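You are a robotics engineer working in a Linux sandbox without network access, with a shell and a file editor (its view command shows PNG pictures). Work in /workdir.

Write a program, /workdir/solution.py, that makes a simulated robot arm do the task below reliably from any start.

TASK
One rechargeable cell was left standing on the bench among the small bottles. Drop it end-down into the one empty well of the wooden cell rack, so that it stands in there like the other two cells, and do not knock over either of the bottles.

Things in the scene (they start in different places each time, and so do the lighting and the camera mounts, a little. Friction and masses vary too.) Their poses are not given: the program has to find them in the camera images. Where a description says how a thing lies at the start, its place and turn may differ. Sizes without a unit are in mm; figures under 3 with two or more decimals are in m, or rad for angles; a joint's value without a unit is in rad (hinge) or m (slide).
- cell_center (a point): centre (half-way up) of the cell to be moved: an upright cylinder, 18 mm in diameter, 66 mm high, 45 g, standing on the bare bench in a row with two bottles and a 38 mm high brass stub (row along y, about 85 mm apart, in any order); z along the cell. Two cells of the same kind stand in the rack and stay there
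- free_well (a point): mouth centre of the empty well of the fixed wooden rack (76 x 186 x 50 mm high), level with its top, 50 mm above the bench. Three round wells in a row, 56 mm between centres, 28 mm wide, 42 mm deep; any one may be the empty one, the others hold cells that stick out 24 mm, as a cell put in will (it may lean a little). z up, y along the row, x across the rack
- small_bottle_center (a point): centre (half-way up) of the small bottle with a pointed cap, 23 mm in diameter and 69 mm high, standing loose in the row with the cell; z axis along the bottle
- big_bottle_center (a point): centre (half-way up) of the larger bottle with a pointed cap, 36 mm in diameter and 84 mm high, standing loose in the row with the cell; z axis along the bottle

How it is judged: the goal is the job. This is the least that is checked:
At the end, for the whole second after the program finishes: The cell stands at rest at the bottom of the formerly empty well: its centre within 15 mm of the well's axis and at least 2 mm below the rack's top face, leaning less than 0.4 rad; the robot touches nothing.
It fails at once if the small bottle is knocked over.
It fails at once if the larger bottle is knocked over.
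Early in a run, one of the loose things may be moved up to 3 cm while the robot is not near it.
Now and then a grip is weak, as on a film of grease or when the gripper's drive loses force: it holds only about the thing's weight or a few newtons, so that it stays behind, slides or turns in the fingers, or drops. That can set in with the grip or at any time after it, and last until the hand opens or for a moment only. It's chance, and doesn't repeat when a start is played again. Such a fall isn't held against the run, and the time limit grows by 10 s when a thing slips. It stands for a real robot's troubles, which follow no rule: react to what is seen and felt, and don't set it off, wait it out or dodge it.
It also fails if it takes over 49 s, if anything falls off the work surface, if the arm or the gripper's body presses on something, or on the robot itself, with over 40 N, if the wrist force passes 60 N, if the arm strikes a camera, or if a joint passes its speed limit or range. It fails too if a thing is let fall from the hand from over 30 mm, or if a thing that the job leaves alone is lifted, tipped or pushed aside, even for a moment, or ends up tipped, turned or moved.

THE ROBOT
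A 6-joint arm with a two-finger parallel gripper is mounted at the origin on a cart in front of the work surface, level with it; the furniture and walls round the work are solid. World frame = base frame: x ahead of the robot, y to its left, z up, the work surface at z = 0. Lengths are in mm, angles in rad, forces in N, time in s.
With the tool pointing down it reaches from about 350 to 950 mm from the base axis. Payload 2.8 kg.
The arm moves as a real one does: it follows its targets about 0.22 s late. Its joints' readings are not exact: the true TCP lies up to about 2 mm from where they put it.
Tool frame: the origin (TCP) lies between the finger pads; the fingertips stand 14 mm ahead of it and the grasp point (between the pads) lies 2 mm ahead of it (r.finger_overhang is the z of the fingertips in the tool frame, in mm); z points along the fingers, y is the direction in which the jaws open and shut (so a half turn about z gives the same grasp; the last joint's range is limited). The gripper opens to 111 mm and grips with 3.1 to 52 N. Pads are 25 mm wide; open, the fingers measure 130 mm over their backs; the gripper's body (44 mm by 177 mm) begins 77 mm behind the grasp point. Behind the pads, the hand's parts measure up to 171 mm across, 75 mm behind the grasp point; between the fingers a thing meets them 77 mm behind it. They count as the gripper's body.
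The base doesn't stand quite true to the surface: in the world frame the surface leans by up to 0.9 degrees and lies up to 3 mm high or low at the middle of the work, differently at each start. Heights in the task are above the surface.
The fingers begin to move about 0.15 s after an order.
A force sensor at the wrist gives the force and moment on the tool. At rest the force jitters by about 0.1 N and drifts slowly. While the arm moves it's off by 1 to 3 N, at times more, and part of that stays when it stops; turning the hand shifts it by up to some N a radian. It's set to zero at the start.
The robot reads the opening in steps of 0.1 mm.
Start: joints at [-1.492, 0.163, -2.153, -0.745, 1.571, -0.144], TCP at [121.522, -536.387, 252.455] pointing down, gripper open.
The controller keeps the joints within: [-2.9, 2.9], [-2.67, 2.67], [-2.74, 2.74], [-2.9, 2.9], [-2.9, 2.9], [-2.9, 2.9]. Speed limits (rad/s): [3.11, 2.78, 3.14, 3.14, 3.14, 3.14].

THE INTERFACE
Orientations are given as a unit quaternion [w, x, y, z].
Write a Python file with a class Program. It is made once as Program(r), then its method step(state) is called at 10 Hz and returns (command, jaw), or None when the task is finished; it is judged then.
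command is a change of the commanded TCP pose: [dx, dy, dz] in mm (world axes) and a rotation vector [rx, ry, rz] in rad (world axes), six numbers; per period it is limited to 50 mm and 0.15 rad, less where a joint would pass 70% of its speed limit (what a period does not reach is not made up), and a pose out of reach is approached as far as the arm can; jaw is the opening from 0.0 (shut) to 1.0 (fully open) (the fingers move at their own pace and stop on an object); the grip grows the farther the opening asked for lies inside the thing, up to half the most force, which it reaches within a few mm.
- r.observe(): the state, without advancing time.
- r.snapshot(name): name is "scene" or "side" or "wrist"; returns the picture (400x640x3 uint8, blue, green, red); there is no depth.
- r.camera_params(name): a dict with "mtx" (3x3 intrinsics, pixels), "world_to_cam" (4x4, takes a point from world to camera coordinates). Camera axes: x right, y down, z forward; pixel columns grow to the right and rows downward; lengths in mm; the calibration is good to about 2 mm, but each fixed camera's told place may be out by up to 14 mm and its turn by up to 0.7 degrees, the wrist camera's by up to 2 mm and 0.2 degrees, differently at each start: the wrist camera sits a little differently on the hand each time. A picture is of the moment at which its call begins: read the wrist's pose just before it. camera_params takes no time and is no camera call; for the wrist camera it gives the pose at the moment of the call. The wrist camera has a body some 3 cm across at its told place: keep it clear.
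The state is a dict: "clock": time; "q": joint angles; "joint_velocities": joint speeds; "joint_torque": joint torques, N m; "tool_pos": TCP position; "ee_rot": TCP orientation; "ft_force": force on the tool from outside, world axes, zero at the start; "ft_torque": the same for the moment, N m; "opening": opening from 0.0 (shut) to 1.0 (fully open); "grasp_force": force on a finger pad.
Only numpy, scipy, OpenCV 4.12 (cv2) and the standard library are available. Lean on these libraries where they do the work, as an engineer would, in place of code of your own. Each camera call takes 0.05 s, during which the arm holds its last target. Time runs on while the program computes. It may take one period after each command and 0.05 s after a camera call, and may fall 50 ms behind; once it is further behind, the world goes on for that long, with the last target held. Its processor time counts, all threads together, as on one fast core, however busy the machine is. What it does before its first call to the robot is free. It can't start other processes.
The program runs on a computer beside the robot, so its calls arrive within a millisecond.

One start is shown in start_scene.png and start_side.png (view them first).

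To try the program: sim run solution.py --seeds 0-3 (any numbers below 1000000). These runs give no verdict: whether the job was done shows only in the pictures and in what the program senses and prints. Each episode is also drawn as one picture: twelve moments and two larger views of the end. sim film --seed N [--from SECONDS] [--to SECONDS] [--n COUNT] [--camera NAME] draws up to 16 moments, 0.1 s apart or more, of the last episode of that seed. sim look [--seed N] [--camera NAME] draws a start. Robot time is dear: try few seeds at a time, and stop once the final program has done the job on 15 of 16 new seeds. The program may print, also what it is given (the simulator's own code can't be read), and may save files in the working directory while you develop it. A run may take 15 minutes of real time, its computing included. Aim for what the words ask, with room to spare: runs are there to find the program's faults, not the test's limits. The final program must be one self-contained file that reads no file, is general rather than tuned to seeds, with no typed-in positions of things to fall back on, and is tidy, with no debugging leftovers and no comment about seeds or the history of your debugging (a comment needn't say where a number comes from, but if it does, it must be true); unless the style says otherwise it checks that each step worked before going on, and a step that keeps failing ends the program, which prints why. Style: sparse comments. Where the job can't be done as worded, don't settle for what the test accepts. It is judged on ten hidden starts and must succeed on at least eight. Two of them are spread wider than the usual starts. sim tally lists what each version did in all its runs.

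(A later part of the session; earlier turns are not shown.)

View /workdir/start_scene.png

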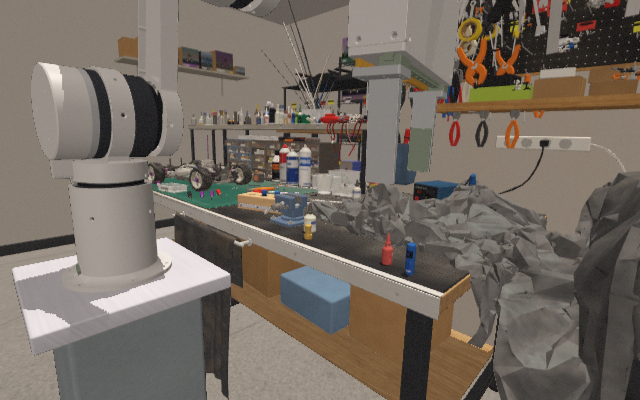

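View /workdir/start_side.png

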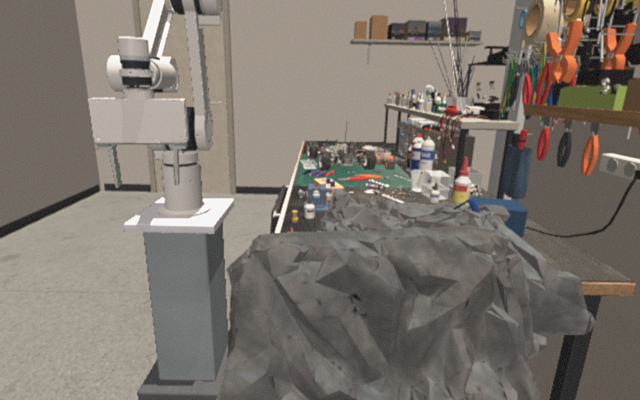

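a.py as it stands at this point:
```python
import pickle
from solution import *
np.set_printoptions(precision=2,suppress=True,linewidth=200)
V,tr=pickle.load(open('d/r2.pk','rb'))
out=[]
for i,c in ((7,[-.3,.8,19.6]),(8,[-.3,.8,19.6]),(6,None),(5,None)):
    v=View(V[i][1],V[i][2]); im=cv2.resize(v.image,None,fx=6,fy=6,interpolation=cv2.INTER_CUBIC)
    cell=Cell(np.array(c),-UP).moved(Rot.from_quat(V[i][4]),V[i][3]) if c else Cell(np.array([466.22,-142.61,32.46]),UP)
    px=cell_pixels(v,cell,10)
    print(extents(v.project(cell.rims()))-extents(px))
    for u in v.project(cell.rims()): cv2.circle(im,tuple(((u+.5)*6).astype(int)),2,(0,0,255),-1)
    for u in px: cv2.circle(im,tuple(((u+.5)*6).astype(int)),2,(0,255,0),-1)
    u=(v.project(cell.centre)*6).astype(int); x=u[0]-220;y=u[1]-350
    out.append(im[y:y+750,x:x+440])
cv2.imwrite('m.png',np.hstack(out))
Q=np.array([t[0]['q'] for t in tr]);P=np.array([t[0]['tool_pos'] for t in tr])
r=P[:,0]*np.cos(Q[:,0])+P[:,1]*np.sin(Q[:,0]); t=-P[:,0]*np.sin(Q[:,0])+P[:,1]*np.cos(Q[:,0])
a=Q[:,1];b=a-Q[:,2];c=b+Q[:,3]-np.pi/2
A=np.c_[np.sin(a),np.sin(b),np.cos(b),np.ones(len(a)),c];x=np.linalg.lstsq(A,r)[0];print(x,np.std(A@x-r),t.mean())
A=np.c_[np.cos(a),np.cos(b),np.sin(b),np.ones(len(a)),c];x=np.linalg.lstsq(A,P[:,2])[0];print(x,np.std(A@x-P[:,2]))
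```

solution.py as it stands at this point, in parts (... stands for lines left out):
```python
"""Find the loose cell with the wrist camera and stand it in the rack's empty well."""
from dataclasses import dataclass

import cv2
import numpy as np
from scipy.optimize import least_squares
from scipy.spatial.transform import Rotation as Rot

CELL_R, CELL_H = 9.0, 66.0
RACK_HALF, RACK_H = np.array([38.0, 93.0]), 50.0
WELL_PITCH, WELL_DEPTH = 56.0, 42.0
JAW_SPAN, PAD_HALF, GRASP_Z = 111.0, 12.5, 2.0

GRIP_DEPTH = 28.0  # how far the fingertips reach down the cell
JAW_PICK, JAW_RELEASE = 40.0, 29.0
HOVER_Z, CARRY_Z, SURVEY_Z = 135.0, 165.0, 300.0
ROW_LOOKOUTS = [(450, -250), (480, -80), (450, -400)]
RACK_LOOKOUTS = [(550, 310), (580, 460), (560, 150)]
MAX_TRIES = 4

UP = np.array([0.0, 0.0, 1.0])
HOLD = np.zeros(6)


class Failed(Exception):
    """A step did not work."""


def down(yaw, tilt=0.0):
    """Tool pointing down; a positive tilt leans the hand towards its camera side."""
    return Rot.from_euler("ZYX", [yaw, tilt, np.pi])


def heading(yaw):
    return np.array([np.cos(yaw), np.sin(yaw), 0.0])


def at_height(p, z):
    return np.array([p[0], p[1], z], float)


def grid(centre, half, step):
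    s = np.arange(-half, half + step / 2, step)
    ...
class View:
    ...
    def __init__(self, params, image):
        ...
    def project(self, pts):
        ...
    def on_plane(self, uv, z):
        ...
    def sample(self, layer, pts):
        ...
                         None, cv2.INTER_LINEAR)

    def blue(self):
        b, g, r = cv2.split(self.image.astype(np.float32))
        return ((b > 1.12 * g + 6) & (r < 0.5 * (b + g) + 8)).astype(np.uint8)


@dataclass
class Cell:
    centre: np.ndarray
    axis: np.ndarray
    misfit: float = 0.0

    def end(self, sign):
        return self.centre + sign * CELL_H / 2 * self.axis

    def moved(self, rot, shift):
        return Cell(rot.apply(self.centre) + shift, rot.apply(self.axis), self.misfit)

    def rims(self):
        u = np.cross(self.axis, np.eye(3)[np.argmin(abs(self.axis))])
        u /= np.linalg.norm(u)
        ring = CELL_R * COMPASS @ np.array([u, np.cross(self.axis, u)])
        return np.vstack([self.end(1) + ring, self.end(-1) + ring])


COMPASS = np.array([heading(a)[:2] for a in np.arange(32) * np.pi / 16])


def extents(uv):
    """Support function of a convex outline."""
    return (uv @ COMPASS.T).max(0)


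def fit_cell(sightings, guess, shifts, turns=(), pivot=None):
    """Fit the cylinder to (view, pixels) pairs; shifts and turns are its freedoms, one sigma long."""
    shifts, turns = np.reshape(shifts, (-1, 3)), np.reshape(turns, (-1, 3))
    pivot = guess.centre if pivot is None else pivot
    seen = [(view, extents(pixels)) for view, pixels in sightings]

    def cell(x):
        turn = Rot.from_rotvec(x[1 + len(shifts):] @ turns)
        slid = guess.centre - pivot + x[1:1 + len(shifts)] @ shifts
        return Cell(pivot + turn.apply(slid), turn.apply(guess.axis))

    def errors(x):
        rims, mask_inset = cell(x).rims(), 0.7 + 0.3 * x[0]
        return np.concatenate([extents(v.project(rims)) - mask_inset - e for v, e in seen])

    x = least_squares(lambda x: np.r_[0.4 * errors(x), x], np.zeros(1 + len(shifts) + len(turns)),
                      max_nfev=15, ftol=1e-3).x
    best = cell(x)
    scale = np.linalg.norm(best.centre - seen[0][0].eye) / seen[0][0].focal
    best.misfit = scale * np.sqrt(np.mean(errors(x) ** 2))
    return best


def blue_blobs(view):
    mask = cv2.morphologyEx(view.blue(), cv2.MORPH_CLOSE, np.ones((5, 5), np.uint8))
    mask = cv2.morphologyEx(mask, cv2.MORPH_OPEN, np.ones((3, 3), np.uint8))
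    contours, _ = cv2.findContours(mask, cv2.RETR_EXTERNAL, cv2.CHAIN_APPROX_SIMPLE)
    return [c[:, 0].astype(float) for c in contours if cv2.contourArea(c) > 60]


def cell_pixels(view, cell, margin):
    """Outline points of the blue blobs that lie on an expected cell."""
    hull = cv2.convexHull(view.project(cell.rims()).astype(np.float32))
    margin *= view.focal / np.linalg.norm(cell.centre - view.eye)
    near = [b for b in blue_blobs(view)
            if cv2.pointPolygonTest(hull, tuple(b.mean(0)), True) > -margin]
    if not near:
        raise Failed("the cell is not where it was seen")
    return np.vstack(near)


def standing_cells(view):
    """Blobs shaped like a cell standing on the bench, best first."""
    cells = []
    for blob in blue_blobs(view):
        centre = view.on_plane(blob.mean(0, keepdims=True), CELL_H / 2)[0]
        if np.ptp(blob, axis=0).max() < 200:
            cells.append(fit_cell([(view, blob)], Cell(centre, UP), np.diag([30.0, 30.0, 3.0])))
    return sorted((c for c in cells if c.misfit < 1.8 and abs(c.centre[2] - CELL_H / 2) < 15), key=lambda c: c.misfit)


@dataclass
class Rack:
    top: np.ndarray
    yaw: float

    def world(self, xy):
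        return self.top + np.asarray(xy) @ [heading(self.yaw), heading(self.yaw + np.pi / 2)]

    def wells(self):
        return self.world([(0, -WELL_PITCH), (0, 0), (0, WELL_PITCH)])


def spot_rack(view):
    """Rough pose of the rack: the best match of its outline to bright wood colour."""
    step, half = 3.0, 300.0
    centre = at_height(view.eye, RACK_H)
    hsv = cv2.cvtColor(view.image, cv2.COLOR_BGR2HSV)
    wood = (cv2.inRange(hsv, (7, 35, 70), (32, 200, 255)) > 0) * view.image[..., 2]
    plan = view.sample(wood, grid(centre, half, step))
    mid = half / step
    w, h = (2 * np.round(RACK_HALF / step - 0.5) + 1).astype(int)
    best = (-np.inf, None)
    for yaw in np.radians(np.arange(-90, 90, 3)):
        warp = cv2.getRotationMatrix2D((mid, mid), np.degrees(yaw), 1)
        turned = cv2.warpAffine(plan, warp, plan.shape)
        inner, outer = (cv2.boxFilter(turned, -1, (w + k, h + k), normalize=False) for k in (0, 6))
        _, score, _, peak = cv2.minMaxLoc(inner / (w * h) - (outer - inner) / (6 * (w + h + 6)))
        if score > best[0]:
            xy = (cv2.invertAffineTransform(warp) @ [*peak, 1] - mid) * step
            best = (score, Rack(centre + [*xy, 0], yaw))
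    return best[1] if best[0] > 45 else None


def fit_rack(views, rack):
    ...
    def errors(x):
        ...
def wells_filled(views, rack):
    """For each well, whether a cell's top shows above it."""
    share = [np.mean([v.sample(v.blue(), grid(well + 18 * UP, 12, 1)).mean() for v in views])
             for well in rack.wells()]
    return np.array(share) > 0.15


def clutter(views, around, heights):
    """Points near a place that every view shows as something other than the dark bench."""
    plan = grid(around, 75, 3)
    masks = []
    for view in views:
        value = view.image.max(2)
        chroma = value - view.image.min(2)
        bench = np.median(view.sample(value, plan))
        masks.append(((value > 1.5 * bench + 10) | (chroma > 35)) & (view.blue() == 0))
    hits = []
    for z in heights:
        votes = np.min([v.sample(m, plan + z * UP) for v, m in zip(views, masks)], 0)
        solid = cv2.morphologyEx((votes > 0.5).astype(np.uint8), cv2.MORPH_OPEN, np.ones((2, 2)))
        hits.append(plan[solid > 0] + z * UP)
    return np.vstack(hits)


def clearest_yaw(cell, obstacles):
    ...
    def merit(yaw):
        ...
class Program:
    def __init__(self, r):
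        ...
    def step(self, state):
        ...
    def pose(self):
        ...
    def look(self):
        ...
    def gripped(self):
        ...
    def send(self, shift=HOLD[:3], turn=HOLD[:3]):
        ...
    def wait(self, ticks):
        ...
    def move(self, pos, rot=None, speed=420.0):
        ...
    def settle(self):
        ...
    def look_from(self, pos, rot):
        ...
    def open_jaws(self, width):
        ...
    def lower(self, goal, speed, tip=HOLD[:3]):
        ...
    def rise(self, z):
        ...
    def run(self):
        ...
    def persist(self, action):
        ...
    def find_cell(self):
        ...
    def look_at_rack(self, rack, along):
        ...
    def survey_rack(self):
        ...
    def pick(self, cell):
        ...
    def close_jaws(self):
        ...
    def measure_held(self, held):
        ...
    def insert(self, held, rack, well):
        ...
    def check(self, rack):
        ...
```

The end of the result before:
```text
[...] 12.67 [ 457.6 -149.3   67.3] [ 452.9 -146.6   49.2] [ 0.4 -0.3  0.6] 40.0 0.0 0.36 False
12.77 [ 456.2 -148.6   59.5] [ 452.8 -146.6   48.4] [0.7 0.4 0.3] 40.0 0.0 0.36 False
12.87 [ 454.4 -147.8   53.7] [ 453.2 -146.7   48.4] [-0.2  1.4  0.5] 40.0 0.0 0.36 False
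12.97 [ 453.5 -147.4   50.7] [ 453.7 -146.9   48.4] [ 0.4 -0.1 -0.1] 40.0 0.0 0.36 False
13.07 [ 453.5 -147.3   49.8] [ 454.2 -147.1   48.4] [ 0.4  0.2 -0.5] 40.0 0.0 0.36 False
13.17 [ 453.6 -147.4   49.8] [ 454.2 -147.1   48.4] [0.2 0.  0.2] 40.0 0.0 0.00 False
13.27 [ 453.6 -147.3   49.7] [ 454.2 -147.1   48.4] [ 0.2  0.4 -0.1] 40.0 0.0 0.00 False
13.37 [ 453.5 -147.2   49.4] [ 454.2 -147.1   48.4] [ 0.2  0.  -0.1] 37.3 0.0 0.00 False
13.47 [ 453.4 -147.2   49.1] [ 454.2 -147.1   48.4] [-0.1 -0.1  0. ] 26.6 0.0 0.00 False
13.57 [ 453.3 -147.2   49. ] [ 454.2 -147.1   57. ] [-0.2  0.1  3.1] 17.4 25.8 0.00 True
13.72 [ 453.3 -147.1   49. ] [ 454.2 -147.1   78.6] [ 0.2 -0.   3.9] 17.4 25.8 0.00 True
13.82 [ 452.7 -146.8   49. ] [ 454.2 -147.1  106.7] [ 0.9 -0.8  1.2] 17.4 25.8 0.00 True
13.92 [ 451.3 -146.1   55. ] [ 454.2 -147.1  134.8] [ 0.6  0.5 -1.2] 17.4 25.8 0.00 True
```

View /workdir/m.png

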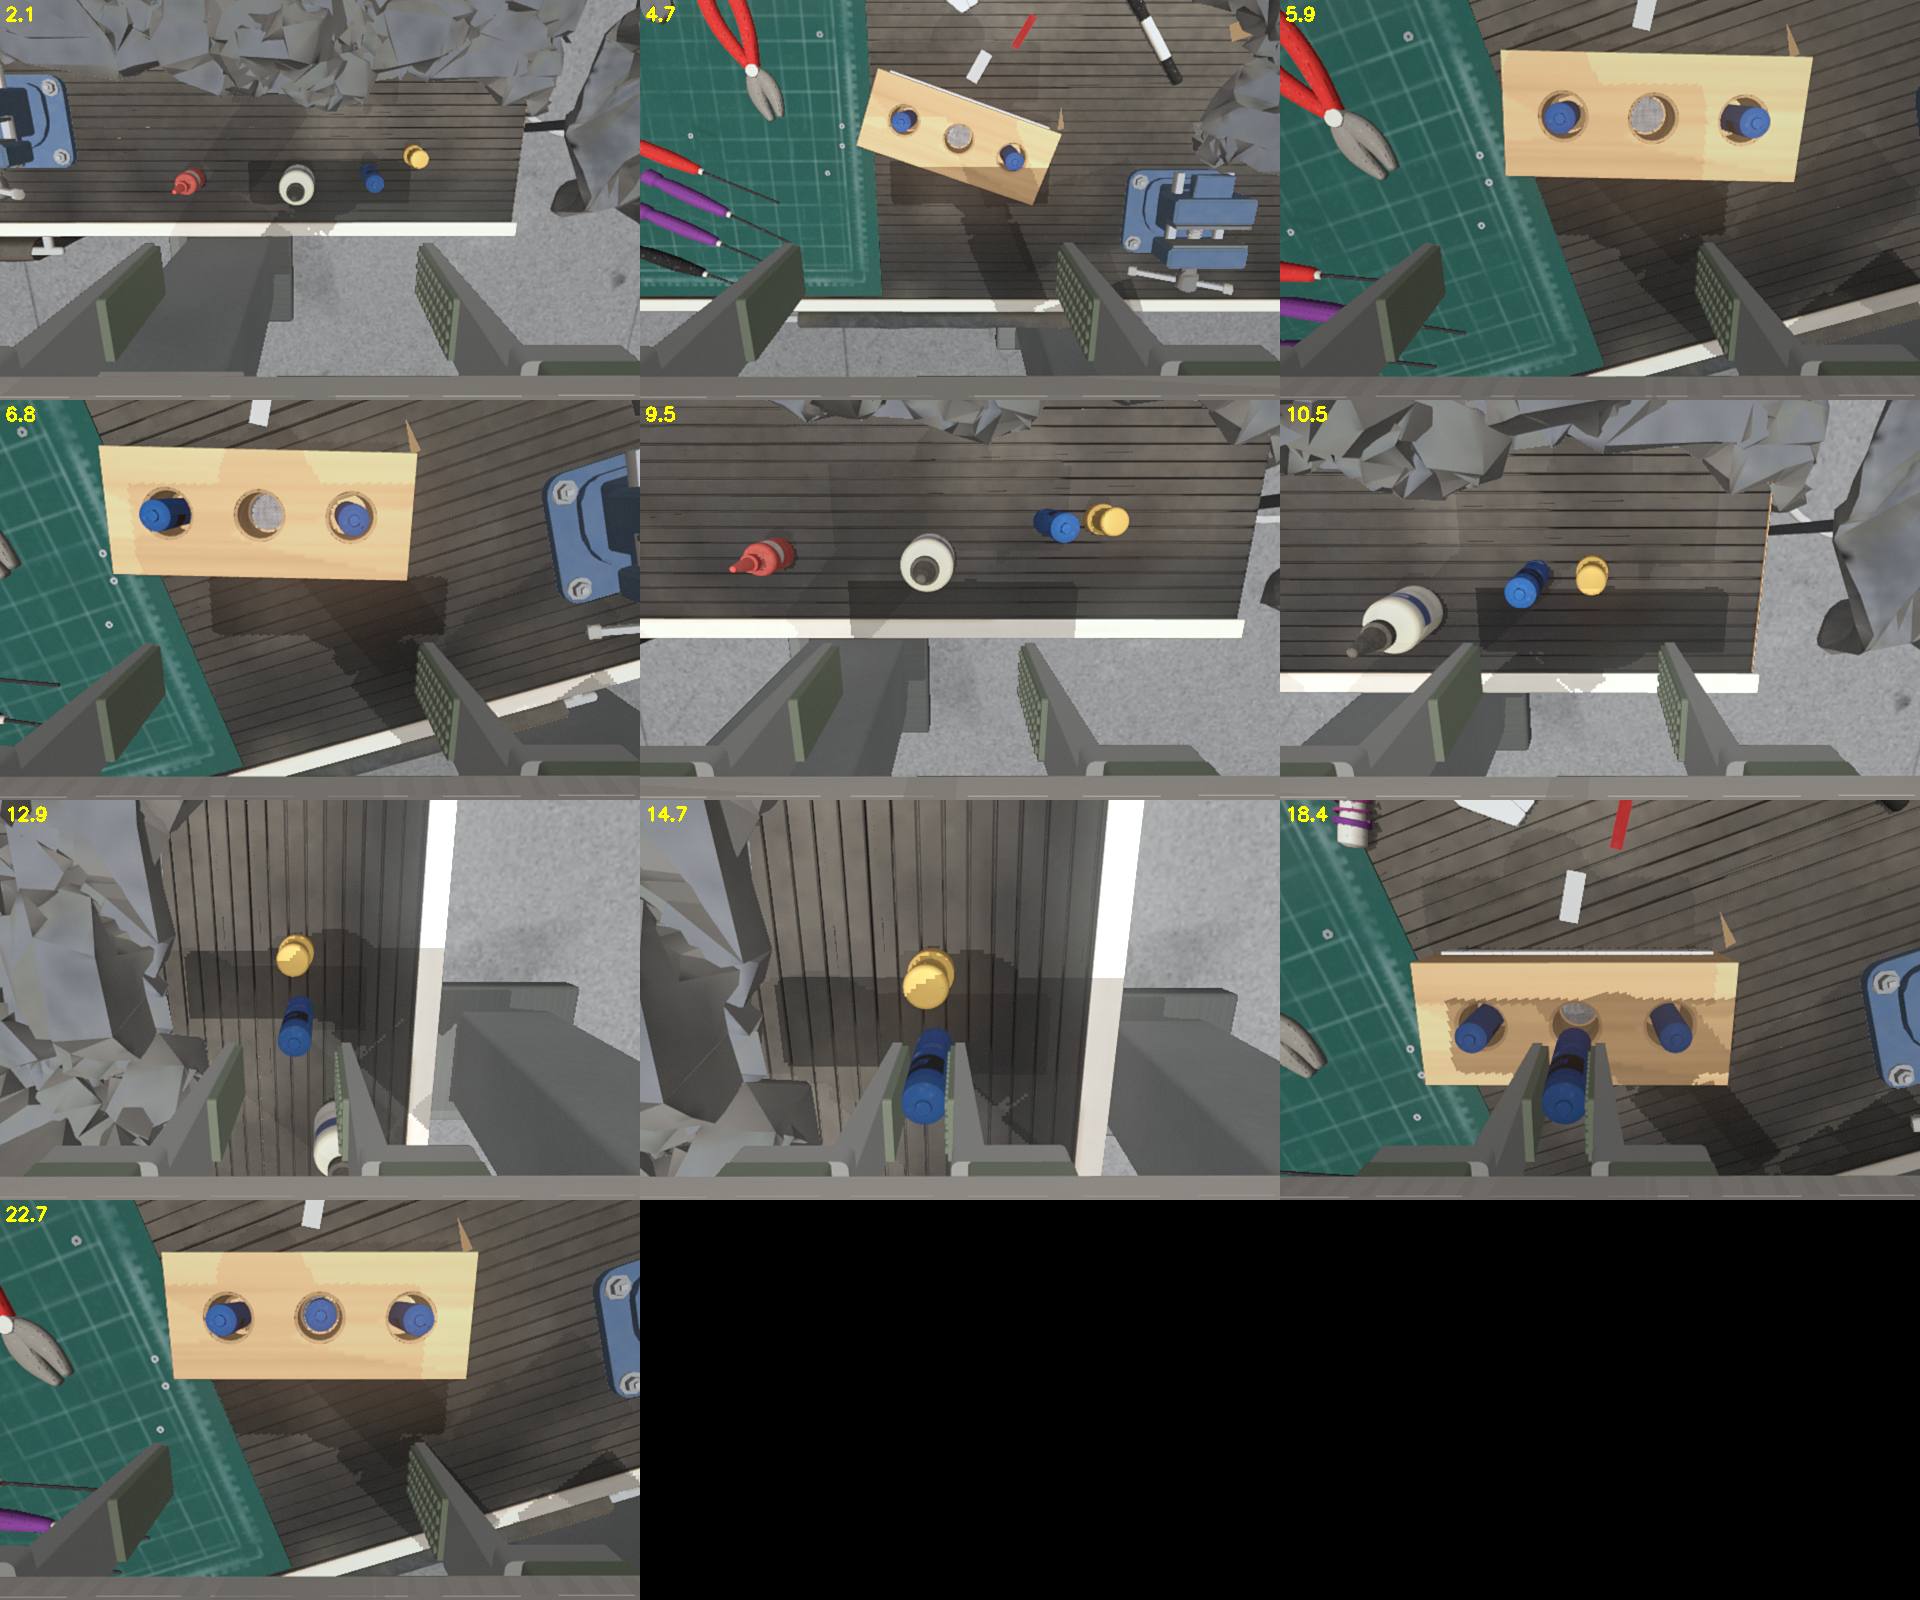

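```bash
cd /workdir; cp solution.py v2.py; python3 - <<'E'
s=open('solution.py').read()
head='''"""Find the loose cell with the wrist camera and stand it in the rack's empty well."""
from dataclasses import dataclass
from itertools import combinations

import cv2
import numpy as np
from scipy.optimize import least_squares
from scipy.spatial.distance import cdist
from scipy.spatial.transform import Rotation as Rot

CELL_R, CELL_H = 9.0, 66.0
RACK_HALF, RACK_H = np.array([38.0, 93.0]), 50.0
WELL_PITCH, WELL_DEPTH = 56.0, 42.0
JAW_SPAN, PAD_HALF, FINGER_THICK = 111.0, 12.5, 11.0

GRIP_DEPTH = 28.0  # how far the fingertips reach down a standing cell
SCOOP_TILT = np.radians(30)  # a fallen cell is gripped aslant, so that the hand can stand it up
JAW_PICK, JAW_RELEASE = 36.0, 29.0
HOVER_Z, CARRY_Z, SURVEY_Z = 135.0, 168.0, 300.0
CELL_LOOKOUTS = [(450, -250), (490, 50), (530, 310), (450, -420)]
RACK_LOOKOUTS = [(550, 310), (580, 460), (560, 150)]
MAX_TRIES = 5

UP = np.array([0.0, 0.0, 1.0])
ZERO = np.zeros(3)
COMPASS = np.array([(np.cos(a), np.sin(a)) for a in np.arange(32) * np.pi / 16])


'''
geo=s[s.index('class Failed'):s.index('COMPASS = np.array')]
geo=geo.replace('''def at_height''','''def bearing(v):
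    return np.arctan2(v[1], v[0])


def at_height''').replace('''    def moved(''','''    def upright(self):
        return self.axis[2] > 0.9

    def moved(''')
cells='''def extents(uv):
    """Support function of a convex outline."""
    return (uv @ COMPASS.T).max(0)


def fit_cell(sightings, guess, shifts, turns=(), pivot=None, sides=slice(None)):
    """Fit the cylinder to (view, outline) pairs; shifts and turns are its freedoms, one sigma long."""
    shifts, turns = np.reshape(shifts, (-1, 3)), np.reshape(turns, (-1, 3))
    pivot = guess.centre if pivot is None else pivot
    seen = [(view, extents(outline)) for view, outline in sightings]

    def cell(x):
        turn = Rot.from_rotvec(x[1 + len(shifts):] @ turns)
        slid = guess.centre - pivot + x[1:1 + len(shifts)] @ shifts
        return Cell(pivot + turn.apply(slid), turn.apply(guess.axis))

    def errors(x):
        rims, mask_inset = cell(x).rims(), 0.7 + 0.3 * x[0]
        return np.concatenate([(extents(v.project(rims)) - mask_inset - e)[sides] for v, e in seen])

    x = least_squares(lambda x: np.r_[0.4 * errors(x), x], np.zeros(1 + len(shifts) + len(turns)),
                      max_nfev=12, ftol=1e-2).x
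    best = cell(x)
    scale = np.linalg.norm(best.centre - seen[0][0].eye) / seen[0][0].focal
    best.misfit = scale * np.sqrt(np.mean(errors(x) ** 2))
    return best


def fit_loose_cell(sightings, height_sigma):
    """The better of a standing and a lying cell."""
    view, outline = sightings[0]
    shifts = np.diag([30.0, 30.0, height_sigma])
    flat = view.on_plane(outline, CELL_R)
    length = np.linalg.svd(flat - flat.mean(0), full_matrices=False)[2][0]
    fits = [fit_cell(sightings, Cell(view.on_plane(outline, CELL_H / 2).mean(0), UP), shifts)]
    if np.ptp(flat @ length) > 0.8 * CELL_H:
        fits.append(fit_cell(sightings, Cell(flat.mean(0), length), shifts,
                             [0.3 * UP, 0.03 * np.cross(length, UP)]))
    return min(fits, key=lambda c: c.misfit)


def blue_blobs(view):
    mask = cv2.morphologyEx(view.blue(), cv2.MORPH_OPEN, np.ones((3, 3), np.uint8))
    contours, _ = cv2.findContours(mask, cv2.RETR_EXTERNAL, cv2.CHAIN_APPROX_NONE)
    return [c[:, 0].astype(float) for c in contours if cv2.contourArea(c) > 25]


def deep_blue(view, blob):
    """The cells are a purer blue than the vice."""
    inside = cv2.fillPoly(np.zeros(view.image.shape[:2], np.uint8), [blob.astype(np.int32)], 1)
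    b, g, _, _ = cv2.mean(view.image, inside)
    return b > 1.33 * g


def outline_of(view, cell, margin):
    """Outline of the blue blobs that lie on an expected cell."""
    hull = cv2.convexHull(view.project(cell.rims()).astype(np.float32))
    margin *= view.focal / np.linalg.norm(cell.centre - view.eye)
    near = [b for b in blue_blobs(view)
            if min(cv2.pointPolygonTest(hull, tuple(p), True) for p in b[::4]) > -margin]
    if not near:
        raise Failed("the cell is not where it was expected")
    return np.vstack(near)


def spot_cell(view, stored):
    """The most cell-like blue shape outside the stored wells, as (cell, outline), or None."""
    def loose(blob):
        return cdist([view.on_plane(blob, stored[0][2] + 12).mean(0)], stored).min() > 26

    blobs = [b for b in blue_blobs(view) if np.ptp(b, axis=0).max() < 200
             and loose(b) and deep_blue(view, b)]
    # The black label can cut a cell's blob in two.
    blobs += [np.vstack(pair) for pair in combinations(blobs, 2) if cdist(*pair).min() < 30]
    found = []
    for blob in blobs:
        size = cv2.minAreaRect(view.on_plane(blob, CELL_R)[:, :2].astype(np.float32))[1]
        if 13 < min(size) < 34 and max(size) < 105:
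            cell = fit_loose_cell([(view, blob)], 4.0)
            if cell.misfit < 2.0 and cell.end(-1)[2] > -20:
                found.append((cell.misfit - 0.02 * max(size), cell, blob))
    return min(found, key=lambda f: f[0])[1:] if found else None


'''
rack=s[s.index('@dataclass\nclass Rack'):s.index('def clutter')]
rest='''def seated(view, well):
    """Whether a cell shows end-on in the well, seen from above it."""
    reach = [np.linalg.norm(view.on_plane(b, well[2] + 24)[:, :2] - well[:2], axis=1)
             for b in blue_blobs(view)]
    reach = [r for r in reach if r.min() < 13]
    return bool(reach) and max(r.max() for r in reach) < 24


def clutter_mask(view, foot):
    """Pixels short of the bench's near edge that show neither bare bench, mat nor cell."""
    hsv = cv2.cvtColor(view.image, cv2.COLOR_BGR2HSV)
    value = hsv[..., 2]
    chroma = value - view.image.min(2)
    level = np.percentile(view.sample(value, grid(foot, 60, 3)), 40)
    mat = cv2.inRange(hsv, (65, 50, 0), (95, 255, 255)) > 0
    bare = ((value < 1.5 * level + 15) & (chroma < 35)) | mat
    _, labels = cv2.connectedComponents(cv2.erode(bare.astype(np.uint8), np.ones((3, 3))))
    bench = np.bincount(labels[:150][labels[:150] > 0], minlength=1).argmax()
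    points = np.vstack([np.argwhere(labels == bench)[:, ::-1], [(0, 0), (value.shape[1], 0)]])
    inside = cv2.fillConvexPoly(np.zeros_like(value), cv2.convexHull(points.astype(np.int32)), 1)
    return ~bare & (inside > 0)


def clutter(views, cell, heights):
    """For each height above the bench, the points round the cell that all views show as taken."""
    foot = at_height(cell.centre, cell.rims()[:, 2].min())
    plan = grid(foot, 180, 3)
    masks = []
    for view in views:
        mask = clutter_mask(view, foot).astype(np.uint8)
        own = cv2.convexHull(view.project(cell.rims()).astype(np.int32))
        masks.append(cv2.polylines(cv2.fillConvexPoly(mask, own, 0), [own], True, 0, 7))
    layers = []
    for z in heights:
        taken = np.min([v.sample(m, plan + z * UP) for v, m in zip(views, masks)], 0) > 0.5
        solid = cv2.morphologyEx(taken.astype(np.uint8), cv2.MORPH_OPEN, np.ones((3, 3)))
        layers.append(plan[solid > 0] + z * UP)
    return layers


def room(points, centre, yaw, half_size):
    """Distance, seen from above and capped at 20 mm, from a box to the nearest point."""
    local = (points - centre) @ np.array([heading(yaw), heading(yaw + np.pi / 2)]).T
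    gap = abs(local) - half_size
    distance = np.linalg.norm(np.maximum(gap, 0), axis=1) + np.minimum(gap.max(1), 0)
    return distance.min(initial=20.0)


def plan_standing_grip(views, cell, overhang):
    """TCP position, yaw and tilt that keep the fingers clear of the neighbours."""
    points = np.vstack(clutter(views, cell, (25, 40)))
    fingers = (PAD_HALF, JAW_PICK / 2 + FINGER_THICK)
    yaw = max(np.radians(np.arange(-90, 91, 10)),
              key=lambda a: room(points, cell.centre, a, fingers) - 2 * abs(a))
    return cell.end(1) + (overhang - GRIP_DEPTH) * UP, yaw, 0.0


def plan_lying_grip(views, cell, overhang):
    """Grip near one end with the fingers' lower corners, the hand leaning away from the base."""
    low, high = clutter(views, cell, (20, 55))
    outward = bearing(cell.centre)
    corner = overhang * np.cos(SCOOP_TILT) + PAD_HALF * np.sin(SCOOP_TILT)
    plans = []
    for axis in (cell.axis, -cell.axis):
        turn = np.angle(np.exp(1j * (bearing(axis) - outward)))
        if abs(turn) < np.radians(100):
            yaw, ahead = outward + turn, heading(bearing(axis))
            pos = cell.centre + 17 * axis + (corner - CELL_R + 2.5) * UP
            gap = min(room(low, pos, yaw, (18, JAW_PICK / 2 + FINGER_THICK)),
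                      room(high, pos + 55 * ahead, yaw, (15, 85)),
                      room(high, pos + 140 * ahead, yaw, (10, 20)))
            plans.append((gap, pos, yaw))
    gap, pos, yaw = max(plans, key=lambda plan: plan[0])
    if gap < -4:
        raise Failed("the fallen cell lies too close to other things to be gripped")
    return pos, yaw, SCOOP_TILT


class Program:
    def __init__(self, r):
        self.r = r
        self.state = r.observe()
        self.target, self.target_rot = self.pose()
        self.attitude = np.array([bearing(self.target_rot.apply([1, 0, 0])), 0.0])  # yaw, tilt
        self.jaw = 1.0
        self.held = None  # the gripped cell, in the tool frame
        self.script = self.run()

    def step(self, state):
        self.state = state
        try:
            command = next(self.script, None)
        except Failed as why:
            print(f"Stopped: {why}.")
            return None
        return None if command is None else (command, self.jaw)

    def pose(self):
        state = self.r.observe()
        return np.array(state["tool_pos"]), Rot.from_quat(state["ee_rot"], scalar_first=True)

    def look(self):
        return View(self.r.camera_params("wrist"), self.r.snapshot("wrist"))

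    def jaws_on_cell(self):
        return abs(self.state["opening"] * JAW_SPAN - 2 * CELL_R) < 4

    def grip_firm(self):
        return self.jaws_on_cell() and self.state["grasp_force"] > 15

    def send(self, shift=ZERO, swing=(0.0, 0.0)):
        self.target, self.attitude = self.target + shift, self.attitude + swing
        before, self.target_rot = self.target_rot, down(*self.attitude)
        yield np.r_[shift, (self.target_rot * before.inv()).as_rotvec()]
        if self.held and not self.jaws_on_cell():
            self.held = None
            raise Failed("the cell slipped out of the fingers")

    def wait(self, ticks):
        for _ in range(ticks):
            yield from self.send()

    def move(self, pos, attitude=None, speed=420.0):
        """Straight move with a smooth start and stop; speed is the peak, in mm/s."""
        shift = pos - self.target
        swing = np.zeros(2) if attitude is None else attitude - self.attitude
        ticks = int(max(15 * np.linalg.norm(shift) / speed, 12 * np.linalg.norm(swing), 2)) + 1
        t = np.linspace(0, 1, ticks + 1)
        for part in np.diff(t * t * (3 - 2 * t)):
            yield from self.send(part * shift, part * swing)

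    def settle(self):
        yield from self.wait(2)
        for _ in range(8):
            if np.abs(self.state["joint_velocities"]).max() < 0.015:
                return
            yield from self.send()

    def go(self, pos, attitude=None, speed=420.0):
        """Move and come to rest, making up for anything the controller left out."""
        for _ in range(3):
            yield from self.move(np.array(pos, float), attitude, speed)
            yield from self.settle()
            at, rot = self.pose()
            if np.linalg.norm(at - pos) < 8 and (rot * self.target_rot.inv()).magnitude() < 0.04:
                return
            self.target, self.target_rot = at, rot
        raise Failed("the arm cannot reach its pose")

    def look_from(self, pos, yaw=0.0):
        yield from self.go(pos, (yaw, 0.0))
        return self.look()

    def rise(self, z):
        if self.target[2] < z - 1:
            yield from self.move(at_height(self.target, z), speed=170.0)

    def lower(self, goal, speed, tip=ZERO, steer=0.0):
        """Take a point of the tool down to a goal; on contact, back off and return the way left."""
        rest = self.state["ft_force"][2]
        last_z = goal[2] - self.target_rot.apply(tip)[2]
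        ticks_left = 3
        while ticks_left:
            pos, rot = self.pose()
            if self.state["ft_force"][2] - rest > 6:
                yield from self.send((pos[2] + 2 - self.target[2]) * UP)
                yield from self.wait(3)
                return pos[2] - last_z
            gap = max(self.target[2] - last_z, 0.0)
            ticks_left -= gap < 0.01
            aside = np.clip(steer * (goal - pos - rot.apply(tip)), -1, 1)
            yield from self.send(at_height(aside, -min(gap, speed / 10, 0.3 * gap + 1.2)))
        return 0.0

    def open_jaws(self, width):
        self.held = None
        self.jaw = width / JAW_SPAN
        for _ in range(15):
            yield from self.send()
            if self.state["opening"] * JAW_SPAN > width - 2:
                return
        raise Failed("the fingers do not open")

    def close_jaws(self):
        self.jaw = 0.0
        for _ in range(10):
            yield from self.send()
            if self.grip_firm():
                return True
        return False

    def run(self):
        overview = yield from self.look_from((*CELL_LOOKOUTS[0], SURVEY_Z))
        rack, free = yield from self.survey_rack()
        well, stored = rack.wells()[free], np.delete(rack.wells(), free, axis=0)
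        spotted = spot_cell(overview, stored)
        for attempt in range(1, MAX_TRIES + 1):
            try:
                if not self.held:
                    spotted = spotted or (yield from self.search(stored))
                    yield from self.pick(spotted[0], stored)
                yield from self.insert(rack, well)
            except Failed as why:
                print(f"Try {attempt}: {why}.")
            spotted = None
            if not self.held:
                yield from self.rise(HOVER_Z)
                self.jaw = 1.0
                if np.linalg.norm((self.target - well)[:2]) < 80:
                    view = yield from self.look_at_rack(rack, (free - 1) * WELL_PITCH + 14)
                    if seated(view, well):
                        print("Done: the cell stands in the well.")
                        return
                    print(f"Try {attempt}: the cell is not in the well.")
        raise Failed("the cell could not be put into the well")

    def look_at_rack(self, rack, along):
        """With the camera over the top face, the rack's sides stay hidden."""
        return (yield from self.look_from(rack.world((-60, along)) + 105 * UP, rack.yaw))

    def survey_rack(self):
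        problem = "no rack in sight"
        for xy in RACK_LOOKOUTS:
            rack = spot_rack((yield from self.look_from((*xy, SURVEY_Z))))
            if not rack:
                continue
            try:
                first = yield from self.look_at_rack(rack, 45)
                rack = spot_rack(first) or rack
                views = [first, (yield from self.look_at_rack(rack, -25))]
                rack = fit_rack(views, rack)
                empty = np.flatnonzero(~wells_filled(views, rack))
                if len(empty) == 1:
                    return rack, empty[0]
                problem = f"{len(empty)} wells look empty"
            except Failed as why:
                problem = why
        raise Failed(problem)

    def search(self, stored):
        """Look for the cell from here first, then along the bench."""
        here = self.target[:2]
        for xy in [here] + sorted(CELL_LOOKOUTS, key=lambda xy: np.linalg.norm(xy - here)):
            spotted = spot_cell((yield from self.look_from((*xy, SURVEY_Z))), stored)
            if spotted:
                return spotted
        raise Failed("no loose cell in sight")

    def locate(self, cell, stored):
        """Fix the cell's pose from two near views."""
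        sightings = []
        for offset in ((-65, 60, CARRY_Z), (-20, -35, HOVER_Z)):
            foot = at_height(cell.centre, max(cell.rims()[:, 2].min(), 0))
            view = yield from self.look_from(foot + offset)
            cell, outline = spot_cell(view, stored) or (cell, outline_of(view, cell, 12))
            sightings.append((view, outline))
        cell = fit_loose_cell(sightings, 20.0)
        if cell.misfit > 1.3:
            raise Failed("the two views of the cell disagree")
        return cell, [view for view, _ in sightings]

    def pick(self, cell, stored):
        self.jaw = 0.7
        cell, views = yield from self.locate(cell, stored)
        plan = plan_standing_grip if cell.upright() else plan_lying_grip
        grip, yaw, tilt = plan(views, cell, self.r.finger_overhang)
        self.jaw = JAW_PICK / JAW_SPAN
        yield from self.go(at_height(grip, max(grip[2] + 40, 118)), (yaw, tilt))
        view = self.look()
        now = fit_cell([(view, outline_of(view, cell, 8))], cell, 20 * np.eye(3)[:2])
        if np.linalg.norm(now.centre - cell.centre) > 5:
            raise Failed("the cell has moved")
        if (yield from self.lower(grip, 80.0)) > 5:
            raise Failed("something blocks the way down to the cell")
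        if not cell.upright() and cell.axis @ heading(yaw) < 0:
            cell.axis = -cell.axis
        if not (yield from self.grip_and_lift(cell)):
            yield from self.open_jaws(JAW_PICK)
            raise Failed("the grip is weak")

    def grip_and_lift(self, cell):
        """Lift a little and see that the cell came along; if not, set it down again."""
        if not (yield from self.close_jaws()):
            return False
        pos, rot = self.pose()
        self.held = gripped = cell.moved(rot.inv(), -rot.inv().apply(pos))
        gripped.centre[1] = 0.0
        start = self.target
        yield from self.go(start + 10 * UP)
        self.measure_held()
        slid = (gripped.centre - self.held.centre) @ rot.inv().apply(UP)
        if self.grip_firm() and slid < 5:
            return True
        yield from self.lower(start + np.clip(slid, 0, 10) * UP, 25.0)
        return False

    def measure_held(self):
        """The cell can slide or swivel between the pads. A finger hides its right side."""
        pos, rot = self.pose()
        view = self.look()
        guess = self.held.moved(rot, pos)
        across = rot.apply([0, 1, 0])
        shifts = [0.4 * np.cross(across, guess.axis), 3 * across, 10 * guess.axis]
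        cell = fit_cell([(view, outline_of(view, guess, 16))], guess, shifts, [0.2 * across],
                        pivot=pos, sides=COMPASS[:, 0] < 0.4)
        if cell.misfit > 2.0:
            raise Failed("the cell's pose in the fingers is unclear")
        self.held = cell.moved(rot.inv(), -rot.inv().apply(pos))

    def upright_tilt(self):
        """The hand's tilt at which the held cell hangs plumb."""
        tilt = -np.arctan2(self.held.axis[0], -self.held.axis[2])
        return max(tilt, -np.radians(64)) if abs(tilt) > 0.1 else 0.0

    def insert(self, rack, well):
        # A steep tilt goes sideways to the arm, where the wrist has room for it.
        yaw = rack.yaw if abs(self.upright_tilt()) < 0.3 else bearing(well) - np.pi / 2
        yield from self.rise(CARRY_Z)
        yield from self.move(at_height(well, CARRY_Z), (yaw, self.upright_tilt()))
        for _ in range(3):
            foot, attitude = self.held.end(-1), (yaw, self.upright_tilt())
            yield from self.go(well + 30 * UP - down(*attitude).apply(foot), attitude, 200.0)
            self.measure_held()
            if np.linalg.norm(self.held.end(-1) - foot) < 3:
                break
        else:
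            raise Failed("the cell keeps shifting in the fingers")
        foot = self.held.end(-1)
        lowest_tcp = self.r.finger_overhang + 4 + 10 * abs(attitude[1])
        depth = min(-self.target_rot.apply(foot)[2] - lowest_tcp, WELL_DEPTH - 4)
        left = yield from self.lower(well - depth * UP, 28.0, foot, steer=0.2)
        if depth - left < 18:
            raise Failed("the cell caught on the well's rim")
        yield from self.open_jaws(JAW_RELEASE)
        yield from self.wait(2)
'''
open('solution.py','w').write(head+geo+cells+rack+rest)
E
cat > a.py <<'E'
import pickle,glob,time
from solution import *
import solution as S
np.set_printoptions(precision=1,suppress=True,linewidth=200)
out=[]
for f in ['r2','r51411','r41784','r51209','r15234']:
    V,tr=pickle.load(open(f'd/{f}.pk','rb')); V=[View(v[1],v[2]) for v in V]
    rack=fit_rack(V[2:4],spot_rack(V[2])); fl=wells_filled(V[2:4],rack); st=rack.wells()[fl]
    print(f,[seated(V[-1],w) for w in rack.wells()],[seated(V[3],w) for w in rack.wells()])
    for i in (0,1,4,5):
        t=time.time(); r=spot_cell(V[i],st); dt=time.time()-t
        rs=[]
        for b in blue_blobs(V[i]):
            m=cv2.mean(V[i].image,cv2.fillPoly(np.zeros((400,640),'u1'),[b.astype('i4')],1)); rs.append((len(b),round(m[0]/m[1],2)))
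        print(i,r and r[0],round(dt,3),rs)
    c=fit_loose_cell([(V[i],spot_cell(V[i],st)[1]) for i in (4,5)],20)
    t=time.time();print(c,plan_standing_grip(V[4:6],c,14),time.time()-t)
    ims=[]
    for i in (4,5):
        im=V[i].image.copy(); im[clutter_mask(V[i],c.end(-1))]//=2; im[clutter_mask(V[i],c.end(-1)),2]+=100; ims.append(im)
    im=np.zeros((400,400,3),'u1')
    for L,col in zip(clutter(V[4:6],c,(25,40,55)),[(255,0,0),(0,255,0),(0,0,255)]):
        for p in L-c.centre: cv2.circle(im,(int(200-p[1]),int(200-p[0])),1,col,-1)
    cv2.circle(im,(200,200),9,(255,255,255)); out.append(np.hstack(ims+[im]))
cv2.imwrite('m.png',np.vstack(out))
E
python3 a.py
```

View /workdir/m.png

```text
r2 [False, False, False] [False, np.True_, np.True_]
0 Cell(centre=array([ 464.3, -124.7,   33.2]), axis=array([0., 0., 1.]), misfit=np.float64(0.47751475749110145)) 0.013 [(34, 1.18), (37, 1.19), (89, 1.65), (91, 1.18), (43, 1.18), (65, 1.18), (35, 1.18), (63, 1.19), (68, 1.18), (25, 1.18)]
1 None 0.008 [(55, 1.19), (160, 1.19), (22, 1.2), (21, 1.19), (39, 1.18), (39, 1.19), (28, 1.18), (61, 1.19), (124, 1.18), (54, 1.18), (289, 1.14), (65, 1.69), (61, 1.64)]
4 Cell(centre=array([ 466.5, -142.1,   34.7]), axis=array([0., 0., 1.]), misfit=np.float64(0.3354728808998064)) 0.016 [(39, 1.17), (70, 1.18), (249, 1.17), (154, 1.18), (42, 1.18), (123, 1.62), (43, 1.18), (52, 1.18), (159, 1.18), (21, 1.19), (32, 1.17), (33, 1.17), (92, 1.18), (38, 1.17), (112, 1.17), (46, 1.17), (52, 1.19), (28, 1.18), (25, 1.17), (38, 1.18), (33, 1.17), (57, 1.17)]
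5 Cell(centre=array([ 466.3, -142.7,   32.5]), axis=array([0., 0., 1.]), misfit=np.float64(0.3710319817192338)) 0.012 [(28, 1.18), (66, 1.43), (86, 1.17), (125, 1.63), (57, 1.17), (46, 1.19), (52, 1.17)]
Cell(centre=array([ 466.2, -142.7,   32.7]), axis=array([0., 0., 1.]), misfit=np.float64(0.4228518360996788)) (array([ 466.2, -142.7,   51.7]), np.float64(0.0), 0.0) 0.07329916954040527
r51411 [np.True_, np.True_, np.True_] [False, np.True_, np.True_]
0 Cell(centre=array([ 442.9, -159.9,   33. ]), axis=array([0., 0., 1.]), misfit=np.float64(0.426680791370448)) 0.011 [(79, 1.61)]
1 None 0.007 [(31, 1.18), (70, 1.64), (71, 1.65), (33, 1.18), (33, 1.2), (26, 1.18), (59, 1.18), (45, 1.18), (45, 1.18)]
4 Cell(centre=array([ 456.5, -147.8,   34.3]), axis=array([0., 0., 1.]), misfit=np.float64(0.26819247258790724)) 0.012 [(22, 1.17), (103, 1.59), (22, 1.17)]
5 Cell(centre=array([ 456.9, -149.2,   31.6]), axis=array([0., 0., 1.]), misfit=np.float64(0.3412652573585886)) 0.011 [(121, 1.56), (69, 1.41)]
Cell(centre=array([ 456.1, -148.7,   28.9]), axis=array([0., 0., 1.]), misfit=np.float64(0.40639018747080297)) (array([ 456.1, -148.7,   47.9]), np.float64(-0.8726646259971648), 0.0) 0.07003593444824219
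r41784 [np.True_, np.True_, np.True_] [np.True_, np.True_, False]
0 Cell(centre=array([ 421.6, -225.1,   33.7]), axis=array([0., 0., 1.]), misfit=np.float64(0.47252372627970773)) 0.006 [(77, 1.61)]
1 None 0.002 [(70, 1.66), (68, 1.62)]
4 Cell(centre=array([ 440.6, -231.8,   33.5]), axis=array([0., 0., 1.]), misfit=np.float64(0.4475099841495746)) 0.007 [(114, 1.59)]
5 Cell(centre=array([ 441.6, -234.5,   32.7]), axis=array([0., 0., 1.]), misfit=np.float64(0.4231249657233465)) 0.007 [(124, 1.6), (71, 1.39)]
Cell(centre=array([ 440.1, -233.4,   27. ]), axis=array([0., 0., 1.]), misfit=np.float64(0.5013696265572659)) (array([ 440.1, -233.4,   46. ]), np.float64(0.0), 0.0) 0.04996490478515625
r51209 [np.True_, np.True_, np.True_] [np.True_, False, np.True_]
0 Cell(centre=array([ 435.3, -319.1,   33. ]), axis=array([0., 0., 1.]), misfit=np.float64(0.3677393890267487)) 0.008 [(72, 1.54), (53, 1.23), (462, 1.26)]
1 None 0.004 [(193, 1.25), (30, 1.26), (32, 1.27), (269, 1.25), (81, 1.25), (317, 1.26), (65, 1.5), (62, 1.53)]
4 Cell(centre=array([ 452.9, -328.2,   32.5]), axis=array([0., 0., 1.]), misfit=np.float64(0.3590480505788242)) 0.007 [(126, 1.6)]
5 Cell(centre=array([ 452.9, -327.6,   33. ]), axis=array([0., 0., 1.]), misfit=np.float64(0.36252990802452034)) 0.008 [(65, 1.44), (132, 1.6)]
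Cell(centre=array([ 453. , -327.8,   33.9]), axis=array([0., 0., 1.]), misfit=np.float64(0.3912260905696542)) (array([ 453. , -327.8,   52.9]), np.float64(-1.5707963267948966), 0.0) 0.06239748001098633
r15234 [np.True_, np.True_, np.True_] [False, np.True_, np.True_]
0 Cell(centre=array([ 448.3, -221.2,   33.1]), axis=array([0., 0., 1.]), misfit=np.float64(0.4845843569907503)) 0.007 [(69, 1.54), (45, 1.23), (37, 1.24), (423, 1.24)]
1 None 0.004 [(175, 1.26), (26, 1.27), (31, 1.27), (190, 1.25), (110, 1.26), (77, 1.25), (286, 1.26), (65, 1.67), (66, 1.65)]
4 Cell(centre=array([ 421.7, -208.1,   32.4]), axis=array([0., 0., 1.]), misfit=np.float64(0.3328721624899085)) 0.007 [(116, 1.6), (745, 1.25)]
5 Cell(centre=array([ 421.3, -209.6,   30. ]), axis=array([0., 0., 1.]), misfit=np.float64(0.45648752565729195)) 0.007 [(123, 1.67)]
Cell(centre=array([ 420.5, -209. ,   26.9]), axis=array([0., 0., 1.]), misfit=np.float64(0.4301203898384572)) (array([ 420.5, -209. ,   45.9]), np.float64(0.0), 0.0) 0.05213117599487305
```

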